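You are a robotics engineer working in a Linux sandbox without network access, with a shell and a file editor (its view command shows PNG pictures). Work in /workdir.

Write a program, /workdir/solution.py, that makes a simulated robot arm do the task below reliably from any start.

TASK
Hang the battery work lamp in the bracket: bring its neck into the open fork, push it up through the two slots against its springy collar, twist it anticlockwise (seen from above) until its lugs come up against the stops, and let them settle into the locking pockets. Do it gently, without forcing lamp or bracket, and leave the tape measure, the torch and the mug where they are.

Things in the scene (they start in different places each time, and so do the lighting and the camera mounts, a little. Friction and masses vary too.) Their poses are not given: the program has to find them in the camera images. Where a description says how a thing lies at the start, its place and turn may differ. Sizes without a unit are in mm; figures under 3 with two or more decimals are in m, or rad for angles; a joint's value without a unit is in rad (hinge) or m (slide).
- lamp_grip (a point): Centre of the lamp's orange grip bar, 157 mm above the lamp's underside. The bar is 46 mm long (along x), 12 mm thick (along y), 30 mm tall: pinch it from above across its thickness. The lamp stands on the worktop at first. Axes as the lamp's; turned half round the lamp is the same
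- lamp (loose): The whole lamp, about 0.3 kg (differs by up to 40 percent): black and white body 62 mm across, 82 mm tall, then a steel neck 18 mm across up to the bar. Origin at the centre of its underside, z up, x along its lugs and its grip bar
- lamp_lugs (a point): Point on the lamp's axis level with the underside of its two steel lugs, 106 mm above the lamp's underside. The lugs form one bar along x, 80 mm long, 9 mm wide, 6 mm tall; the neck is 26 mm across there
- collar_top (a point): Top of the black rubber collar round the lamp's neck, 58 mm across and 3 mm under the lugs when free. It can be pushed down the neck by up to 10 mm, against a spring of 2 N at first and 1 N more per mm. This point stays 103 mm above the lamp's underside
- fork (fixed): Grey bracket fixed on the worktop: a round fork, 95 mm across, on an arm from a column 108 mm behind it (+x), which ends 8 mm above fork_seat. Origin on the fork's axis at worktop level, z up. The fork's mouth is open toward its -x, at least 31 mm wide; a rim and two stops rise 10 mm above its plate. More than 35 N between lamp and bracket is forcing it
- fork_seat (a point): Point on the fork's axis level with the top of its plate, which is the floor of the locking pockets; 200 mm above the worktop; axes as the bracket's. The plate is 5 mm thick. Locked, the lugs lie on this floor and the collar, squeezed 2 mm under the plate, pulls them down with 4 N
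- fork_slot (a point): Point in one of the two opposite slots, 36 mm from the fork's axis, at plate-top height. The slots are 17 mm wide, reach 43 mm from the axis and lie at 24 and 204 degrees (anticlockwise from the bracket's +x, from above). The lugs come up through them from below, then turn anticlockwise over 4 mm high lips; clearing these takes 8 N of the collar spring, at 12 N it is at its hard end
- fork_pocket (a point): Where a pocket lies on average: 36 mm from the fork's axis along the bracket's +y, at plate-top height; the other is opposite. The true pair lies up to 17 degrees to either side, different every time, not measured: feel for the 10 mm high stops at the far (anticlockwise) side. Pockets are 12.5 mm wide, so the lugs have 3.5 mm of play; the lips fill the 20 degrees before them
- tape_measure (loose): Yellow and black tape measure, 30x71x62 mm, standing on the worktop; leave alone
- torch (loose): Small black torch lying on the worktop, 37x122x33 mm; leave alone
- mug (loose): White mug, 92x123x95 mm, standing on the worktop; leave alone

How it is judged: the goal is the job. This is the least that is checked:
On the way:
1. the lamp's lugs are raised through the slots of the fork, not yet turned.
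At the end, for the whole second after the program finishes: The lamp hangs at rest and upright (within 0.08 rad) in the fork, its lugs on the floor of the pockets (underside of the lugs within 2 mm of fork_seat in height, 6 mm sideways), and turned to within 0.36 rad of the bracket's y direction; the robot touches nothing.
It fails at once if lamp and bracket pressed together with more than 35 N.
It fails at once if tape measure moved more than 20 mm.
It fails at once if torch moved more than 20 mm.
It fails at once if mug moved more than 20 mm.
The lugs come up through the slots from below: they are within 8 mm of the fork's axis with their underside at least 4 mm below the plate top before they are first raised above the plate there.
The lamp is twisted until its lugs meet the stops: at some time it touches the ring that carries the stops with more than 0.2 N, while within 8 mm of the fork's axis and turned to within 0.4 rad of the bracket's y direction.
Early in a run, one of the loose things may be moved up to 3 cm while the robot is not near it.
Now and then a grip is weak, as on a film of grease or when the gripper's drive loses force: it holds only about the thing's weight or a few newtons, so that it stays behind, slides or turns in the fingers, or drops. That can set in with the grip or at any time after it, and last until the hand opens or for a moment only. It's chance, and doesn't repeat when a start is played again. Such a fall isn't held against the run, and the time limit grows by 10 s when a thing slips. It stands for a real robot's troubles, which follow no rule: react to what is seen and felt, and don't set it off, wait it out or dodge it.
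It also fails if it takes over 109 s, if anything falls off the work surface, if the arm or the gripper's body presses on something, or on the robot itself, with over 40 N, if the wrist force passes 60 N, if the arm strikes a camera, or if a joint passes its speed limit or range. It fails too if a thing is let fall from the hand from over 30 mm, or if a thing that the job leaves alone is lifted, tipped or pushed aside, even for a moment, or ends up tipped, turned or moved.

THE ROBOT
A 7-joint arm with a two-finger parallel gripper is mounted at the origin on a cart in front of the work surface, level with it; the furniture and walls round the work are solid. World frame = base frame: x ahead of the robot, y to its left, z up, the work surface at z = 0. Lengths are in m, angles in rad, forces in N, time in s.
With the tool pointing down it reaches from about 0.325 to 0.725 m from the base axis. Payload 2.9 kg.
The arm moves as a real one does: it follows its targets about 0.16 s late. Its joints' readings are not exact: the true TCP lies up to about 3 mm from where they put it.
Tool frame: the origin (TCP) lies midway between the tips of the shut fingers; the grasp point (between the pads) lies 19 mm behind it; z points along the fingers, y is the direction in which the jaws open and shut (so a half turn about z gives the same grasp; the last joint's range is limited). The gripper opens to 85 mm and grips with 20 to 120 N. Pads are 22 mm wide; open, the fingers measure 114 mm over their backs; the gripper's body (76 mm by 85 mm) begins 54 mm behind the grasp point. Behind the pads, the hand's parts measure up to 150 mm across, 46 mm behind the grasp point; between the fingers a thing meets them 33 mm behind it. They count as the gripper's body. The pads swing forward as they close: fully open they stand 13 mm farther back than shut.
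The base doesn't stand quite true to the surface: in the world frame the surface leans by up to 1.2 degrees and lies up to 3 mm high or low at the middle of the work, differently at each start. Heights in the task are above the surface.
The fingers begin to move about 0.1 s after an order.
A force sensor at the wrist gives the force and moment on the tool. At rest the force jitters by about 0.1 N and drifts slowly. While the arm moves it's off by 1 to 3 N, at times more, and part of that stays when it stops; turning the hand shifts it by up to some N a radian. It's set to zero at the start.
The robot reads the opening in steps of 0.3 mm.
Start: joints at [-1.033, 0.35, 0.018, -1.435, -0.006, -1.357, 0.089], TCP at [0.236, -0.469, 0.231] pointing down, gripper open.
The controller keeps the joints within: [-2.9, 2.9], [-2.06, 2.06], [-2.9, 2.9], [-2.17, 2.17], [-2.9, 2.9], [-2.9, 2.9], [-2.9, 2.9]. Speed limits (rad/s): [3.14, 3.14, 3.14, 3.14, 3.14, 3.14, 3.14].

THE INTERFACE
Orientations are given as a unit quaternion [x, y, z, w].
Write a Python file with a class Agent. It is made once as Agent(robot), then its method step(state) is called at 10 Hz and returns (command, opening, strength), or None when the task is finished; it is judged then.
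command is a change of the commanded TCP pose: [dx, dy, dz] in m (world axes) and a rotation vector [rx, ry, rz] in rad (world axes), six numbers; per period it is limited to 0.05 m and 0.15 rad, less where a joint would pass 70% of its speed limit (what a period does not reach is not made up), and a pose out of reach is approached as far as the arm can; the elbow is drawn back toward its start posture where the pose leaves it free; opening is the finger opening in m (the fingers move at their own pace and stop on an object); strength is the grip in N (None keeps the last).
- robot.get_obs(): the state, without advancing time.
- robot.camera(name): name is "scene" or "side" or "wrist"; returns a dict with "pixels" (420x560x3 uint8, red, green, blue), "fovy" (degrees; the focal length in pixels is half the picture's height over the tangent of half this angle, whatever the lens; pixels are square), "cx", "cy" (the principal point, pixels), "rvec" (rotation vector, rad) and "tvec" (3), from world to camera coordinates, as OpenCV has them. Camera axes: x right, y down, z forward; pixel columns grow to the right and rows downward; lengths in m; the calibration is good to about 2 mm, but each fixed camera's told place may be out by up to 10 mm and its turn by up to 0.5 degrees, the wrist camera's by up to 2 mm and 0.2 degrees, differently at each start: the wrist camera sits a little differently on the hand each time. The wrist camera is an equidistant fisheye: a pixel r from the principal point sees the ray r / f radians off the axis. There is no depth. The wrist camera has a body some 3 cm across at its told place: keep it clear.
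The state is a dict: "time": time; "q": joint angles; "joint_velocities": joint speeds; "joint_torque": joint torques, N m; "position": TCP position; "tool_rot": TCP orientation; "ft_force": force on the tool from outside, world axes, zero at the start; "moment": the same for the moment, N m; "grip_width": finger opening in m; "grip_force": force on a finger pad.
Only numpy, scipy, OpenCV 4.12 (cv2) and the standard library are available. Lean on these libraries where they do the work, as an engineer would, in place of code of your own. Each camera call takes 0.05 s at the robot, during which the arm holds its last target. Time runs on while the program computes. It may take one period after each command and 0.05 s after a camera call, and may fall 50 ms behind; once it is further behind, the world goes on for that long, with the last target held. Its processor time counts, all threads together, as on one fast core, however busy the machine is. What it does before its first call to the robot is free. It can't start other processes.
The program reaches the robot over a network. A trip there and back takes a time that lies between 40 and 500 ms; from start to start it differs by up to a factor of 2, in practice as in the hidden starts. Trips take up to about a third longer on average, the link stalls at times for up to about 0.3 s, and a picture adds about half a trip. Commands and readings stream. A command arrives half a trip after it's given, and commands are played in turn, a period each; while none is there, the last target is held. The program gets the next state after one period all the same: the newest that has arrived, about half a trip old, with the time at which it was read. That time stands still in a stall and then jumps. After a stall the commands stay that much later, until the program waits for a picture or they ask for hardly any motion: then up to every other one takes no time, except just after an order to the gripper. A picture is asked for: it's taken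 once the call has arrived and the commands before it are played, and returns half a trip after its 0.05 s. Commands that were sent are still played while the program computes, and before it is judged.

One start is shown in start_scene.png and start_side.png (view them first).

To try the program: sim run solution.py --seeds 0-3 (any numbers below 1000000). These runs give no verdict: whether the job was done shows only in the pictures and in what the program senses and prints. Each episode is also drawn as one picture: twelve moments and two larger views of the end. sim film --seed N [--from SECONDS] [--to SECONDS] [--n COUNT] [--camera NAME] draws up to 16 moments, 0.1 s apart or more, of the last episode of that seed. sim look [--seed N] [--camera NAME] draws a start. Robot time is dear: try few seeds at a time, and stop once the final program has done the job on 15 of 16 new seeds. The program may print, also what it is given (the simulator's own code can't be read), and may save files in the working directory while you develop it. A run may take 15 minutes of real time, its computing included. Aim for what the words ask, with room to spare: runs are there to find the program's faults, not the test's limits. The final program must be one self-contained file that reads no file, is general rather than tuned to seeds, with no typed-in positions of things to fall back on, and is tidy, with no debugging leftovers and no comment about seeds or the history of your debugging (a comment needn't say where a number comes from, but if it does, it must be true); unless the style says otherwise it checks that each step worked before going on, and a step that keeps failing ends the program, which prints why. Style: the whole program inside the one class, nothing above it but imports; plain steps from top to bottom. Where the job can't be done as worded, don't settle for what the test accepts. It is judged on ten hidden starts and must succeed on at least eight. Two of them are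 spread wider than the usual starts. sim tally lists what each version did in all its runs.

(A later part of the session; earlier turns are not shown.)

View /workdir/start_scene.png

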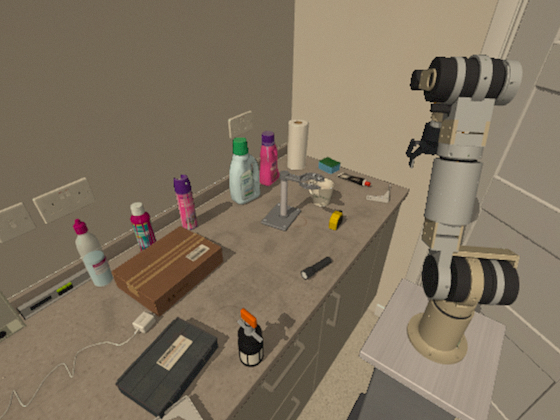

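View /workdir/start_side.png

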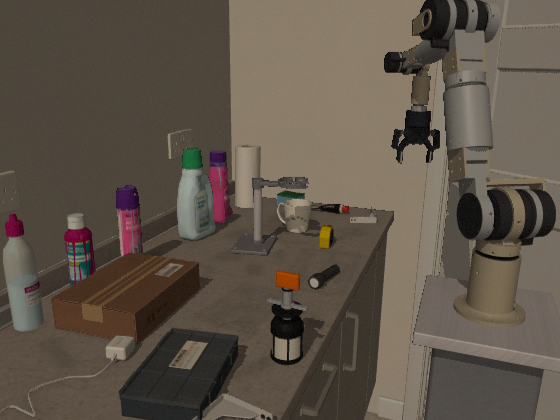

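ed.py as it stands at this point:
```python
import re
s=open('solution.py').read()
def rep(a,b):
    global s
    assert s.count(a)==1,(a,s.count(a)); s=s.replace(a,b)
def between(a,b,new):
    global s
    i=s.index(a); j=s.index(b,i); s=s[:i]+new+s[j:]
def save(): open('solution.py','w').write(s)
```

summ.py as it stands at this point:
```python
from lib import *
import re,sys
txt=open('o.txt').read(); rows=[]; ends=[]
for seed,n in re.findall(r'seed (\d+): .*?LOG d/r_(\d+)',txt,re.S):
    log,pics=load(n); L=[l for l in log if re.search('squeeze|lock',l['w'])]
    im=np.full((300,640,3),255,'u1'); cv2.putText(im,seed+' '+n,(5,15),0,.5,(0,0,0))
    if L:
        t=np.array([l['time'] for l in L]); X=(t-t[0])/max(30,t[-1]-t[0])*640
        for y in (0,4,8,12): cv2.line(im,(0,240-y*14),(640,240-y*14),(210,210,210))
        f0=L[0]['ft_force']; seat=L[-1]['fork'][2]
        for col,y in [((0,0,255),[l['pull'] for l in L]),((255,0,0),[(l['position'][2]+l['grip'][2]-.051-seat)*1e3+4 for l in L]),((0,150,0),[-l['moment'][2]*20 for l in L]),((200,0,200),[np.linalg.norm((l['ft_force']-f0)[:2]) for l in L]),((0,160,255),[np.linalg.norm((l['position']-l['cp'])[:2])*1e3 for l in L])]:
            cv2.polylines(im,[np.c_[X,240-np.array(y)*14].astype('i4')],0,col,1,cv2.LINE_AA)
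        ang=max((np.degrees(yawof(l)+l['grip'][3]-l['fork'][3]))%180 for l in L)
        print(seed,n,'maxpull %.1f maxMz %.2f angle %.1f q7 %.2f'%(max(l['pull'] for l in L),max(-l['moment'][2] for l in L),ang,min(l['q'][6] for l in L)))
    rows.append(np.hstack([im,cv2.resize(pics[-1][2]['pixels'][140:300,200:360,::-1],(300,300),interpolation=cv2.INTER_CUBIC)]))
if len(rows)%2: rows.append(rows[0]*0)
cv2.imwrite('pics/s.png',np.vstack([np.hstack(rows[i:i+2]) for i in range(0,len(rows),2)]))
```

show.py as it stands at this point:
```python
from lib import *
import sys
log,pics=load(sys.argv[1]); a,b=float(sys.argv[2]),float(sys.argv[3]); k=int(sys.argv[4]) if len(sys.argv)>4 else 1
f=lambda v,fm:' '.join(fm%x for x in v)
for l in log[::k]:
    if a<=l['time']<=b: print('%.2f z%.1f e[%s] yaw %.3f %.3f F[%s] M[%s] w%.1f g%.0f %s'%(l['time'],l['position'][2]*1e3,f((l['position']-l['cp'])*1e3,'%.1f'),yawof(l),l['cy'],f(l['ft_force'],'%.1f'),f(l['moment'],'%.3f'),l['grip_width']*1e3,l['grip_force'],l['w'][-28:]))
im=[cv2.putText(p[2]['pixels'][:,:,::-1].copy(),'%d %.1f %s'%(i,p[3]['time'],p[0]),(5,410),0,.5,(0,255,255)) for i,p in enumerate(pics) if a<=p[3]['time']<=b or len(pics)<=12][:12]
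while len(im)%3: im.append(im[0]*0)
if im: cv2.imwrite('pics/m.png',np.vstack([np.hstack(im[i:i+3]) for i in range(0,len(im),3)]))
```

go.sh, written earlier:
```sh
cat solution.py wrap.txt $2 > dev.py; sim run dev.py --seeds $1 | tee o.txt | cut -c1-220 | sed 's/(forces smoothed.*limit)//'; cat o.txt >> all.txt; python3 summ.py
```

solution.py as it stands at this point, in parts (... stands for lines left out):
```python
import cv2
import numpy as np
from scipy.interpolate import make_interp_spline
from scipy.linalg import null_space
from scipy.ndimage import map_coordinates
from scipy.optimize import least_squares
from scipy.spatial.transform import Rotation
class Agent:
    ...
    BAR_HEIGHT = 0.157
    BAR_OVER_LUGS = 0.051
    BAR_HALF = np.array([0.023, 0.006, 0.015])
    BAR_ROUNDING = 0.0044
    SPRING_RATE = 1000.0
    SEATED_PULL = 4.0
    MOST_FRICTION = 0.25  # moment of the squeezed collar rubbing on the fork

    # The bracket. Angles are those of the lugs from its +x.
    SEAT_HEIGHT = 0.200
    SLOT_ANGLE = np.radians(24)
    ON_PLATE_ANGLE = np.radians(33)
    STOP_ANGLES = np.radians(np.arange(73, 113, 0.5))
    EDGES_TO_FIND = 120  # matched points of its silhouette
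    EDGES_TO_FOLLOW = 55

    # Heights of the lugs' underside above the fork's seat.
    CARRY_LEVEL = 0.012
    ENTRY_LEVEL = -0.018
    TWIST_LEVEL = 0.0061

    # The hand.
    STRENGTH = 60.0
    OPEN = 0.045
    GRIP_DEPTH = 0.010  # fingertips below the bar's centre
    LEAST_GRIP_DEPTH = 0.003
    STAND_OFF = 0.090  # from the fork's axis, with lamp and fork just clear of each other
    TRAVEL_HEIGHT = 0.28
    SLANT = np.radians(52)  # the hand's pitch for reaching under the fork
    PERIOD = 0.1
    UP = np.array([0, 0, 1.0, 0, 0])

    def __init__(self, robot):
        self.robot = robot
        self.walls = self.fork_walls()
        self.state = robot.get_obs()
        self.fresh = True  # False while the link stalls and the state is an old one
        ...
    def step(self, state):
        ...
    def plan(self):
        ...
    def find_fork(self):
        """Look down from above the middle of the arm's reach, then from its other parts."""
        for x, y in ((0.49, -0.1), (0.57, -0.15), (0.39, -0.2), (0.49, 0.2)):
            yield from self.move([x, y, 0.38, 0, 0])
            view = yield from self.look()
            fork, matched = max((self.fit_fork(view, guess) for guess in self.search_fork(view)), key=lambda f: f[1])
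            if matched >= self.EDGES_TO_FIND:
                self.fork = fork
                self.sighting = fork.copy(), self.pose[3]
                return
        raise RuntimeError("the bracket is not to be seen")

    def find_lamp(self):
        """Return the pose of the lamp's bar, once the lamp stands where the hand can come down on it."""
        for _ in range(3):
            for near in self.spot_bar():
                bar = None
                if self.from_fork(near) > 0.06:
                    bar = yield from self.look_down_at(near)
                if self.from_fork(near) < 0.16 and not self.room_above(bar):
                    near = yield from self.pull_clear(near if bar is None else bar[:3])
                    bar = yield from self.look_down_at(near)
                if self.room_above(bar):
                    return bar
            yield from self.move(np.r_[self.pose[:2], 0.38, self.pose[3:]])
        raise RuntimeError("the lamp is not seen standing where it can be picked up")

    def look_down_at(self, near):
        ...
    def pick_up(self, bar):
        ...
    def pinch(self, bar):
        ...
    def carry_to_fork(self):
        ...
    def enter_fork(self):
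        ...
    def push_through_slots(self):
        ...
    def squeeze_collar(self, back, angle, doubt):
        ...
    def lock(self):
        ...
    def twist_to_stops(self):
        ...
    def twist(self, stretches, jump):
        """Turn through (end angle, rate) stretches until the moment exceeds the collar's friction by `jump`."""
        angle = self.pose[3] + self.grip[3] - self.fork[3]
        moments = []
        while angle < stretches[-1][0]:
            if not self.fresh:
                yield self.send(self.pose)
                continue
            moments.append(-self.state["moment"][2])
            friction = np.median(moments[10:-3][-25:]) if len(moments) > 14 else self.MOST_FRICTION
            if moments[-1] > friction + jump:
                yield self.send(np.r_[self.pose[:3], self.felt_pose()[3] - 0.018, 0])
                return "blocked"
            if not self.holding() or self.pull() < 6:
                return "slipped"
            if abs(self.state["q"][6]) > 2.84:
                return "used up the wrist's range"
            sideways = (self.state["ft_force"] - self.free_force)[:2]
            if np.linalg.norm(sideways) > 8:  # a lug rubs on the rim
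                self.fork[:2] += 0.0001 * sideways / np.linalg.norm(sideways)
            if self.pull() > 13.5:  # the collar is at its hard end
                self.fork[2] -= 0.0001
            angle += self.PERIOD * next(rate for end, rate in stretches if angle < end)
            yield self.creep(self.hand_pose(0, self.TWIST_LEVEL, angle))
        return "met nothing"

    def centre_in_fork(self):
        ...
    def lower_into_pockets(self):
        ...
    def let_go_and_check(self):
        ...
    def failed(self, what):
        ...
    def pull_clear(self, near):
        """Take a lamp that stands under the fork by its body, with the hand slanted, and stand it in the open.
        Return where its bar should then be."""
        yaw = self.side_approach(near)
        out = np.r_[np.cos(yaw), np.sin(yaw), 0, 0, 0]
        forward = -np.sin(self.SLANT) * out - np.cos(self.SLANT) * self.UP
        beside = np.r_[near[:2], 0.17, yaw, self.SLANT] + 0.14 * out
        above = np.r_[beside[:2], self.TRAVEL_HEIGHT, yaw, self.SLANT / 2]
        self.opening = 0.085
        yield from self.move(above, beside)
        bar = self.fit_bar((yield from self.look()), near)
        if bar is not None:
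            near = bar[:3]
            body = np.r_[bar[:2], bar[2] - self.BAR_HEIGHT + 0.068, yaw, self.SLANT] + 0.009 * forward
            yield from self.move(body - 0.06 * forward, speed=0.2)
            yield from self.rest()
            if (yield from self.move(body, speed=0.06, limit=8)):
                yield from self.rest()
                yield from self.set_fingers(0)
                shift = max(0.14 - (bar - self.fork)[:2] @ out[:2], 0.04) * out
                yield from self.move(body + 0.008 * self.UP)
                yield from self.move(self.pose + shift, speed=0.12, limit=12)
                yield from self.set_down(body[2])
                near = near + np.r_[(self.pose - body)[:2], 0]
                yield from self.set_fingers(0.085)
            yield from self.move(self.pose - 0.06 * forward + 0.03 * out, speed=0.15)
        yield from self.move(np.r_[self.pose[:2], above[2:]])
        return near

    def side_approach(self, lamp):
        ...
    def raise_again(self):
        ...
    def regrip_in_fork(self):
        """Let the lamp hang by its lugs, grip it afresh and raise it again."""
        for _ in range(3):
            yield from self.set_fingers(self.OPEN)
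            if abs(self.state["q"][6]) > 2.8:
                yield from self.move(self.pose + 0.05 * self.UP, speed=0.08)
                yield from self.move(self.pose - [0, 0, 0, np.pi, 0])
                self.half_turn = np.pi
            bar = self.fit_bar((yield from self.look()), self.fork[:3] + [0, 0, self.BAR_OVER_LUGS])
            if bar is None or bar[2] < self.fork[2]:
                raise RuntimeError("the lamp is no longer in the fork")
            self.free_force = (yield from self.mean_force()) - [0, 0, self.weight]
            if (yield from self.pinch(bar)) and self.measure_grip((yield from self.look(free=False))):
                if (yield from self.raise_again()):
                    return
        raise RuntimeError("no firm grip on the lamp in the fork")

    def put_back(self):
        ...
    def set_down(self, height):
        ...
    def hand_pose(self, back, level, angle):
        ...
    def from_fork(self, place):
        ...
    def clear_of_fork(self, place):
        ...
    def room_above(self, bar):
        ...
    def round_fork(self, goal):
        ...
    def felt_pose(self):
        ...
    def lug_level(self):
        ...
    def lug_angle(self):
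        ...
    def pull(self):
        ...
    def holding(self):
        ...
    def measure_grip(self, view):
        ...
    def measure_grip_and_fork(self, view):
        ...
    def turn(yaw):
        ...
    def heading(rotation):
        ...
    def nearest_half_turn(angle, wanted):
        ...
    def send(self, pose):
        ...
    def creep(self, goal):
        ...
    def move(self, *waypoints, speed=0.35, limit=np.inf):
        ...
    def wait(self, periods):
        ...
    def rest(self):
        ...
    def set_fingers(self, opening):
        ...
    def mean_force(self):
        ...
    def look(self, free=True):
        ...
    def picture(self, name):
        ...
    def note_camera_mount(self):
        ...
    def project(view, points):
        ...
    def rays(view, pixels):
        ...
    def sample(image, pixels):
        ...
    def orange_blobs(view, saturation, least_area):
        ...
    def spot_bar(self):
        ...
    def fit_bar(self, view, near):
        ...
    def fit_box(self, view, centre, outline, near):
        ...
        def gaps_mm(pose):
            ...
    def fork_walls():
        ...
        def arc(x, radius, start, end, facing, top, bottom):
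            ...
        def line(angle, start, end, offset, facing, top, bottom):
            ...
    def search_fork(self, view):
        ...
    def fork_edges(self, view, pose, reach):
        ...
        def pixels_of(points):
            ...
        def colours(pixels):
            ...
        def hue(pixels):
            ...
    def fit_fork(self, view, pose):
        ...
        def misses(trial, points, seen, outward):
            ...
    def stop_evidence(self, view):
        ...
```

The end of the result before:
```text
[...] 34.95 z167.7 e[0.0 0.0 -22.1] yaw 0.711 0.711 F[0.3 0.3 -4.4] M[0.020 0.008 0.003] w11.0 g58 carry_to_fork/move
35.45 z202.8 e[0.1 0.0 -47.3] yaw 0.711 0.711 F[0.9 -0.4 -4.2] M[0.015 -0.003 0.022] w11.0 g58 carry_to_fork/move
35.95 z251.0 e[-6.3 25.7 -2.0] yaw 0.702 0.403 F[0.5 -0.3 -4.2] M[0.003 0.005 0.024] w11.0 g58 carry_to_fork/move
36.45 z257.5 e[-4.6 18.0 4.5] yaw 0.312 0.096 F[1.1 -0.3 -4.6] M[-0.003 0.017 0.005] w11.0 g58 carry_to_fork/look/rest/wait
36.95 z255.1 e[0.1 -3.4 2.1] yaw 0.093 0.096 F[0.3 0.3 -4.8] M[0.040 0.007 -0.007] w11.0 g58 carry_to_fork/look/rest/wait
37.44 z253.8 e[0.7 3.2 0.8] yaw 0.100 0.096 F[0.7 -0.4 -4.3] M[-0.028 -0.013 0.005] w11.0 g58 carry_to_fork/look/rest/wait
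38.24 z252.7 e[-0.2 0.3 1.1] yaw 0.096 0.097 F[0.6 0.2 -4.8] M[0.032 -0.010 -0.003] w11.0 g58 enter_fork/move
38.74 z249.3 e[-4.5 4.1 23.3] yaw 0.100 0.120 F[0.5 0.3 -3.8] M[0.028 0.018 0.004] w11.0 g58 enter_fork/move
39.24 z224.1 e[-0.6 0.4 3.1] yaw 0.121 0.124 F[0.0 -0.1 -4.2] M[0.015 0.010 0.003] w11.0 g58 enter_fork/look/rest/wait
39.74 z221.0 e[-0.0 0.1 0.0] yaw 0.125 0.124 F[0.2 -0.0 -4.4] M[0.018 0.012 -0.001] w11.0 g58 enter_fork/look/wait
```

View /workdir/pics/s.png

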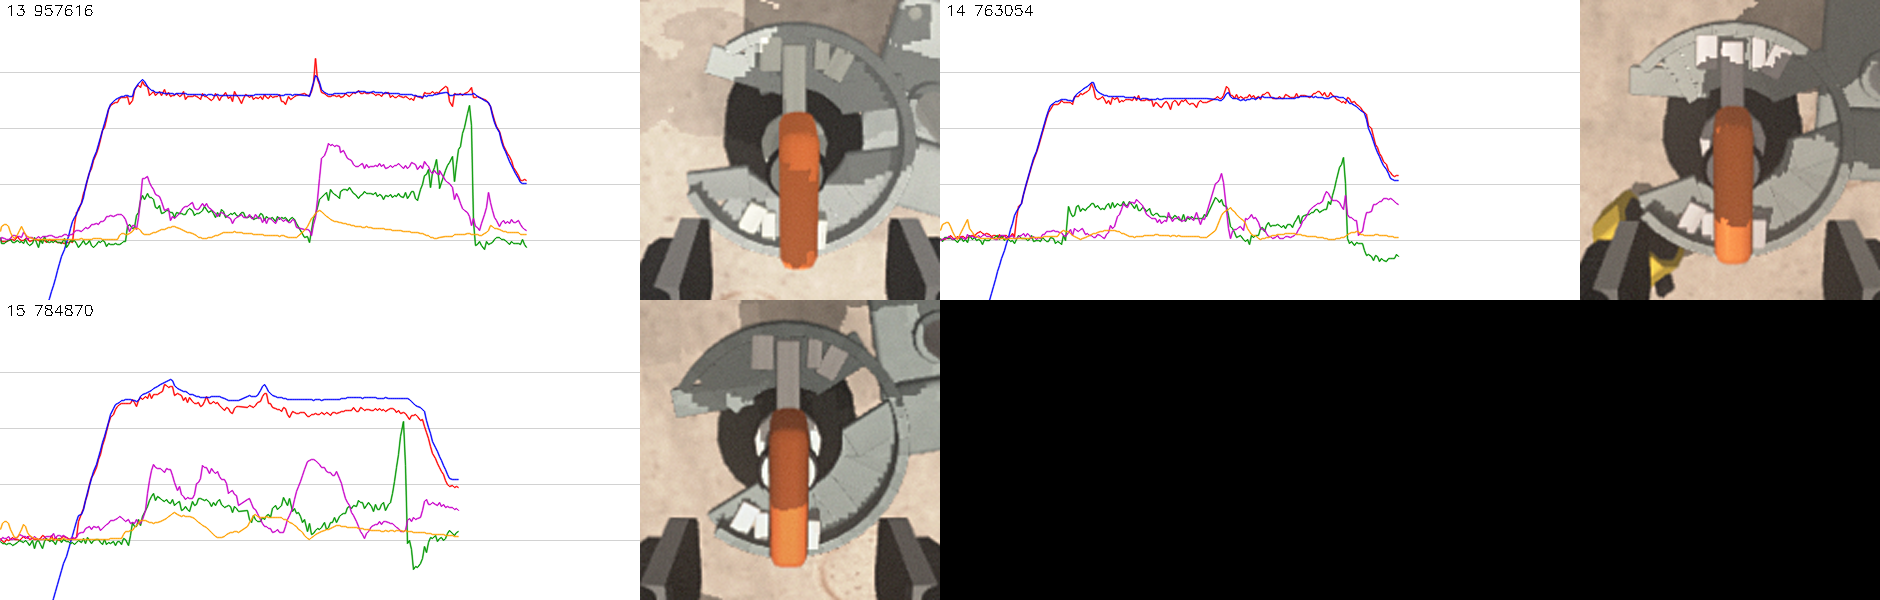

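```bash
cd /workdir; python3 - <<'E'
from ed import *
between('        for x, y in ((0.49','    def find_lamp','''        fits = []
        for x, y in ((0.49, -0.1), (0.57, -0.15), (0.55, 0.1), (0.39, -0.2)):
            yield from self.move([x, y, self.SURVEY_HEIGHT, 0, 0])
            view = yield from self.look()
            fits += [self.fit_fork(view, guess) for guess in self.search_fork(view)]
            self.fork, matched = max(fits, key=lambda fit: fit[1])
            if matched >= self.EDGES_TO_BE_SURE:
                break
        if matched < self.EDGES_TO_FIND:
            raise RuntimeError("the bracket is not to be seen")
        self.sighting = self.fork.copy(), self.pose[3]

''')
rep('''    EDGES_TO_FIND = 120  # matched points of its silhouette
''','''    EDGES_TO_BE_SURE = 120  # matched points of its silhouette
    EDGES_TO_FIND = 90
''')
rep('self.pose[:2], 0.38,','self.pose[:2], self.SURVEY_HEIGHT,')
rep('''    TRAVEL_HEIGHT = 0.28
''','''    TRAVEL_HEIGHT = 0.28
    SURVEY_HEIGHT = 0.38
    WRIST_RANGE = 2.84
''')
rep('[6]) > 2.84:','[6]) > self.WRIST_RANGE:'); rep('[6]) > 2.8:','[6]) > self.WRIST_RANGE - 0.05:')
rep('''above[2:]])
''','''above[2:]])
        self.opening = self.OPEN
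''')
save()
E
mk(){ cat > fault.txt <<E
_B2 = Agent
class Agent(_B2):
    _n = 0
    $3
    def step(s, st):
        out = super().step(st)
        if s._n or '$1' in s._where(): s._n += 1
        if out is not None and $2 <= s._n < $2 + 3: return out[0], 0.02, out[2]
        return out
E
}
mk carry_to_fork 24; bash go.sh 16 fault.txt; cp o.txt o1.txt
mk squeeze 35; bash go.sh 17 fault.txt; cat o.txt >> o1.txt
mk /twist 35; bash go.sh 18 fault.txt; cat o.txt >> o1.txt
mk none 35 "WRIST_RANGE = 1.0"; bash go.sh 19 fault.txt; cat o.txt >> o1.txt; cp o1.txt o.txt; python3 summ.py >/dev/null
```

View /workdir/pics/s.png

```text
seed 16: ran (62.24 s, 0.24 s of it while the program computed)
  peaks : {'wrist_N': 14.01, 'joint_speed': 0.55}
  printed:
    LOG d/r_813498.pkl
      3.7 fork [ 0.4966 -0.0095  0.2031  0.0704] 152 grip None
      3.7 fork [ 0.4966 -0.0095  0.2032  0.07  ] 148 grip None
      3.7 fork [ 0.4966 -0.0095  0.2031  0.07  ] 154 grip None
      7.4 bar [0.5685 0.2681 0.1531 0.2694]
      9.7 bar [0.5691 0.268  0.154  0.2782]
    19.1 s: the lamp is not seen in the fingers
      23.1 bar [ 0.3883  0.1094  0.1557 -2.5704]
      25.2 bar [ 0.3897  0.1085  0.1575 -2.5796]
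      60.8 bar [ 0.498  -0.0103  0.2525  1.4059]
    The lamp hangs locked in the bracket.
seed 16 drawn, picture: /workdir/pics/film_25_16.png
1 run
16 813498 maxpull 11.1 maxMz 0.36 angle 77.2 q7 -1.36
seed 17: ran (43.93 s, 0.23 s of it while the program computed)
  peaks : {'wrist_N': 5.43, 'joint_speed': 0.47}
  printed:
    LOG d/r_297816.pkl
      3.4 fork [ 0.5292  0.0233  0.2034 -0.2169] 160 grip None
      3.4 fork [ 0.5292  0.0234  0.2033 -0.2166] 159 grip None
      3.4 fork [ 0.5292  0.0233  0.2034 -0.217 ] 160 grip None
      6.5 bar [ 0.5565  0.1953  0.1611 -1.1486]
      9.2 bar [ 0.5569  0.1961  0.16   -1.1509]
    26.4 s: the lamp slipped on the way up
      30.5 bar None
      32.6 bar None
      35.4 bar None
      37.4 bar None
      40.1 bar None
      42.0 bar None
    Giving up: the lamp is not seen standing where it can be picked up.
seed 17 drawn, picture: /workdir/pics/film_26_17.png
1 run
17 297816 maxpull 2.0 maxMz 0.02 angle 24.4 q7 -0.09
seed 18: stopped at 41.36 s: the program stopped with an error, or used up its computing time (41.36 s, 0.51 s of it while the program computed)
  peaks : {'wrist_N': 14.72, 'joint_speed': 0.44}
  printed:
    /workdir/dev.py:518: RuntimeWarning: invalid value encountered in divide
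      path = make_interp_spline(times / times[-1], poses, k=1)
    Traceback (most recent call last):
      File "/workdir/dev.py", line 823, in step
        out = super().step(st)
      File "/workdir/dev.py", line 808, in step
        out = super().step(st)
      File "/workdir/dev.py", line 80, in step
        command = next(self.steps, None)
      File "/workdir/dev.py", line 97, in plan
        and (yield from self.lock()))
             ^^^^^^^^^^^^^^^^^^^^^^
      File "/workdir/dev.py", line 236, in lock
        yield from self.move(self.hand_pose(0, self.TWIST_LEVEL, angle))
      File "/workdir/dev.py", line 518, in move
        path = make_interp_spline(times / times[-1], poses, k=1)
    ValueError: Array must not contain infs or nans.
    LOG d/r_173117.pkl
      5.8 fork [ 0.6229 -0.0888  0.2039  0.3237] 160 grip None
      5.8 fork [ 0.6229 -0.0888  0.2039  0.3242] 159 grip None
      5.8 fork [ 0.6229 -0.0888  0.2038  0.3233] 160 grip None
      10.0 bar [ 0.4161  0.2339  0.1577 -0.6403]
      12.1 bar [0.4172 0.2353 0.158  2.5085]
    35.5 s: the lamp slipped
      37.1 bar [ 0.6219 -0.0913  0.2572 -1.8821]
seed 18 drawn, picture: /workdir/pics/film_27_18.png
1 run
18 173117 maxpull 11.0 maxMz 0.10 angle 57.9 q7 -1.35
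seed 19: stopped at 62.46 s: the arm or the gripper's body pressed on something with over 40 N (62.46 s, 0.33 s of it while the program computed)
  peaks : {'wrist_N': 45.09, 'joint_speed': 0.7}
  printed:
    LOG d/r_118675.pkl
      3.3 fork [ 0.534  -0.0251  0.2001 -0.1396] 149 grip None
      3.3 fork [ 0.534  -0.0251  0.2001 -0.1392] 149 grip None
      7.2 bar [0.5743 0.2516 0.1573 0.4984]
      9.3 bar [0.5749 0.2514 0.1589 0.5016]
    13.5 s: the grip has gone weak
    14.3 s: the grip has gone weak
      19.4 bar [ 0.5744  0.2521  0.1576 -2.64  ]
      21.5 bar [0.5751 0.2513 0.1587 0.5045]
    45.6 s: the lamp used up the wrist's range
      52.2 bar [ 0.5357 -0.0228  0.253   1.0977]
    57.2 s: the lamp used up the wrist's range
seed 19 drawn, picture: /workdir/pics/film_28_19.png
1 run
19 118675 maxpull 11.6 maxMz 0.18 angle 179.7 q7 -1.06
```

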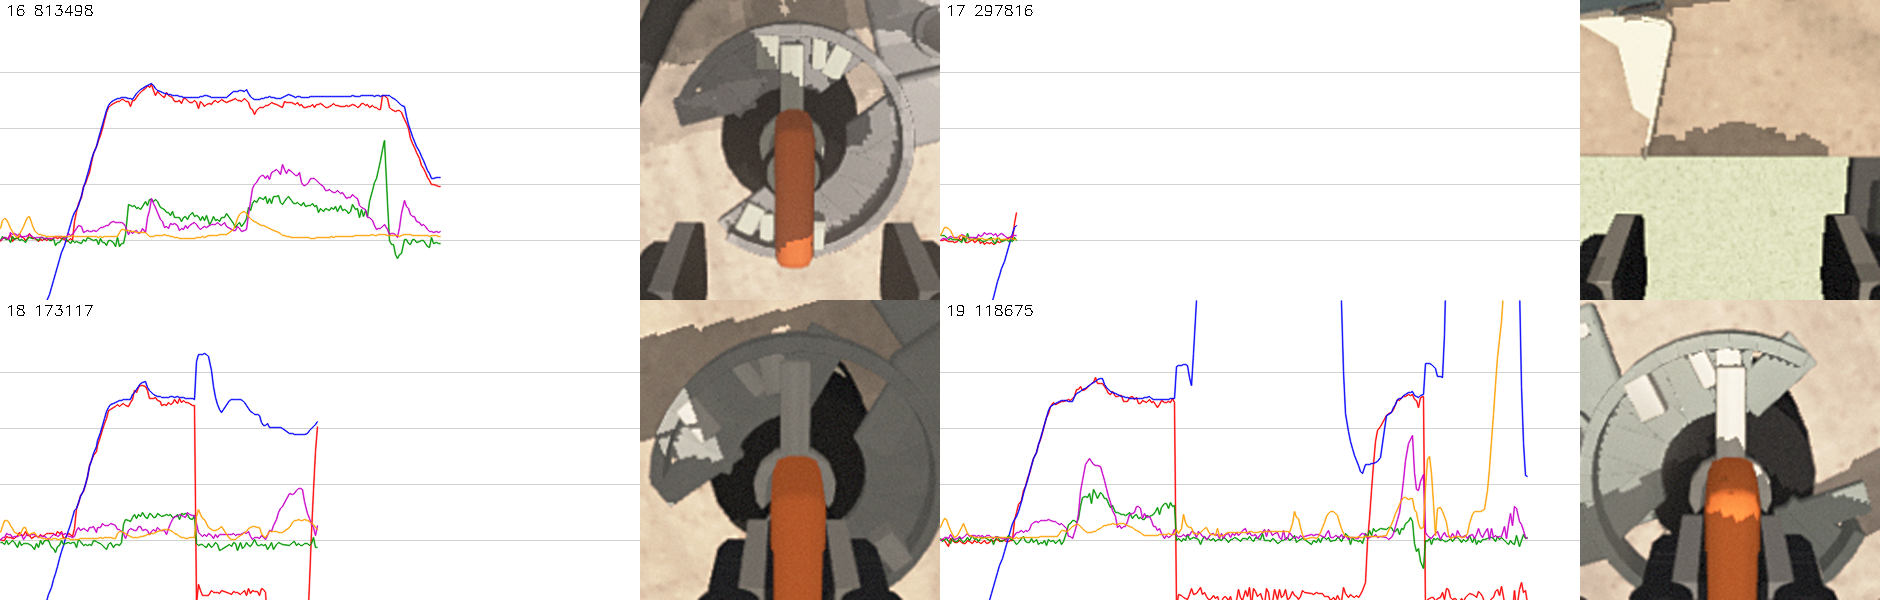

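```bash
cd /workdir; sim film --seed 17 --from 26 --to 29 --n 12 --camera side; python3 show.py 173117 38.5 42 2| cut -c1-130;  python3 show.py 118675 12 17 3| cut -c1-130
```

```text
picture: /workdir/pics/part_0_17.png
38.55 z247.8 e[0.5 -0.1 0.6] yaw 1.259 1.259 F[0.3 -0.3 -0.2] M[0.007 -0.009 0.016] w45.1 g0 _fork/pinch/set_fingers/wait
38.76 z247.6 e[0.2 -0.0 0.4] yaw 1.259 1.259 F[0.5 -0.1 0.1] M[0.008 -0.014 0.016] w20.5 g0 _fork/pinch/set_fingers/wait
38.95 z247.4 e[-0.6 -0.2 0.2] yaw 1.258 1.259 F[-0.1 -0.5 1.3] M[0.266 -0.029 0.022] w10.7 g61 _fork/pinch/set_fingers/wait
39.15 z247.4 e[-0.6 -0.2 0.3] yaw 1.258 1.259 F[-0.4 -0.6 2.0] M[0.253 0.056 0.033] w10.7 g61 egrip_in_fork/look/rest/wait
39.36 z247.4 e[-0.5 -0.2 0.2] yaw 1.259 1.259 F[-1.4 -0.5 3.0] M[0.302 0.262 0.008] w10.7 g61 egrip_in_fork/look/rest/wait
39.56 z247.4 e[-0.5 -0.2 0.2] yaw 1.259 1.259 F[-1.9 -0.3 3.9] M[0.329 0.428 0.016] w10.7 g61 ock/regrip_in_fork/look/wait
40.00 z247.3 e[-0.9 -0.8 -0.8] yaw 1.259 1.259 F[-2.8 -0.2 5.1] M[0.385 0.597 0.009] w10.7 g61 k/raise_again/squeeze_collar
40.20 z247.3 e[-0.9 -1.1 -1.9] yaw 1.259 1.259 F[-3.0 -0.3 6.3] M[0.435 0.646 0.019] w10.7 g62 k/raise_again/squeeze_collar
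40.40 z247.2 e[-0.9 -1.1 -2.9] yaw 1.259 1.259 F[-3.2 -0.1 7.1] M[0.456 0.672 0.019] w10.7 g62 k/raise_again/squeeze_collar
40.60 z247.3 e[-0.9 -1.1 -3.6] yaw 1.259 1.259 F[-2.3 -0.2 5.9] M[0.421 0.502 0.011] w10.7 g62 k/raise_again/squeeze_collar
40.80 z247.6 e[-0.9 -1.0 -3.3] yaw 1.258 1.259 F[-1.0 -0.5 -0.6] M[0.194 0.168 0.019] w10.7 g61 k/raise_again/squeeze_collar
40.99 z247.8 e[-0.8 -0.7 -3.0] yaw 1.258 1.259 F[-0.1 -0.7 -7.2] M[-0.052 -0.001 -0.008] w10.7 g60 k/raise_again/squeeze_collar
41.19 z248.2 e[-0.6 -0.3 -2.6] yaw 1.261 1.259 F[0.3 -1.1 -11.8] M[-0.349 -0.041 0.025] w10.7 g59 k/raise_again/squeeze_collar
12.18 z148.2 e[-0.6 -0.5 -5.9] yaw 0.499 0.502 F[0.1 -0.1 2.3] M[0.063 0.086 -0.003] w11.6 g26 pick_up/move
12.47 z150.3 e[0.1 0.2 -17.1] yaw 0.501 0.502 F[0.0 -0.0 -1.7] M[0.033 0.014 -0.003] w11.6 g24 pick_up/move
12.78 z161.0 e[0.1 -0.1 -7.9] yaw 0.501 0.502 F[-0.2 0.0 -1.8] M[0.025 -0.001 0.000] w11.3 g25 pick_up/look/rest/wait
13.07 z168.1 e[0.2 -0.2 -0.9] yaw 0.501 0.502 F[0.1 0.3 -1.7] M[-0.033 -0.010 -0.005] w11.0 g25 pick_up/look/rest/wait
13.59 z168.8 e[0.2 -0.1 -0.1] yaw 0.501 0.502 F[0.1 0.1 -1.6] M[-0.041 -0.033 0.002] w11.0 g25 put_back/look/rest/wait
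13.89 z169.1 e[0.2 -0.1 0.2] yaw 0.501 0.502 F[-0.0 0.1 -1.6] M[-0.031 -0.023 0.001] w11.0 g25 put_back/look/rest/wait
14.42 z169.4 e[0.3 -0.1 0.5] yaw 0.501 0.502 F[-0.0 0.1 -1.4] M[-0.035 -0.012 -0.011] w11.0 g25 put_back/set_down/move
14.72 z169.4 e[0.2 -0.1 0.5] yaw 0.501 0.502 F[0.0 0.1 -1.5] M[-0.028 -0.016 -0.007] w11.0 g25 put_back/set_down/move
15.02 z169.4 e[0.0 -0.1 0.5] yaw 0.502 0.502 F[0.1 0.0 -1.4] M[-0.031 -0.054 -0.009] w11.0 g25 put_back/set_down/rest/wait
15.32 z169.8 e[0.1 -0.0 1.1] yaw 0.502 0.502 F[0.1 -0.0 -1.4] M[-0.026 -0.021 0.004] w11.0 g25 put_back/set_down/move
15.62 z169.8 e[-0.0 -0.0 3.7] yaw 0.502 0.502 F[0.2 -0.0 -1.5] M[-0.022 -0.038 -0.010] w11.0 g25 put_back/set_down/move
15.92 z169.7 e[0.5 -0.3 4.7] yaw 0.501 0.502 F[0.0 -0.3 2.1] M[-0.114 -0.013 -0.012] w10.7 g25 put_back/set_fingers/wait
16.22 z166.3 e[0.9 -0.3 1.3] yaw 0.501 0.502 F[-0.3 0.1 -0.1] M[-0.011 0.015 -0.003] w21.7 g0 put_back/set_fingers/wait
16.52 z165.2 e[-0.1 0.4 0.2] yaw 0.502 0.502 F[-0.1 0.3 0.5] M[0.004 -0.003 -0.008] w45.1 g0 put_back/set_fingers/wait
16.82 z165.1 e[-0.1 0.2 -29.7] yaw 0.502 0.502 F[-0.2 0.3 0.6] M[0.013 -0.007 -0.004] w45.1 g0 put_back/move
```

View /workdir/pics/part_0_17.png

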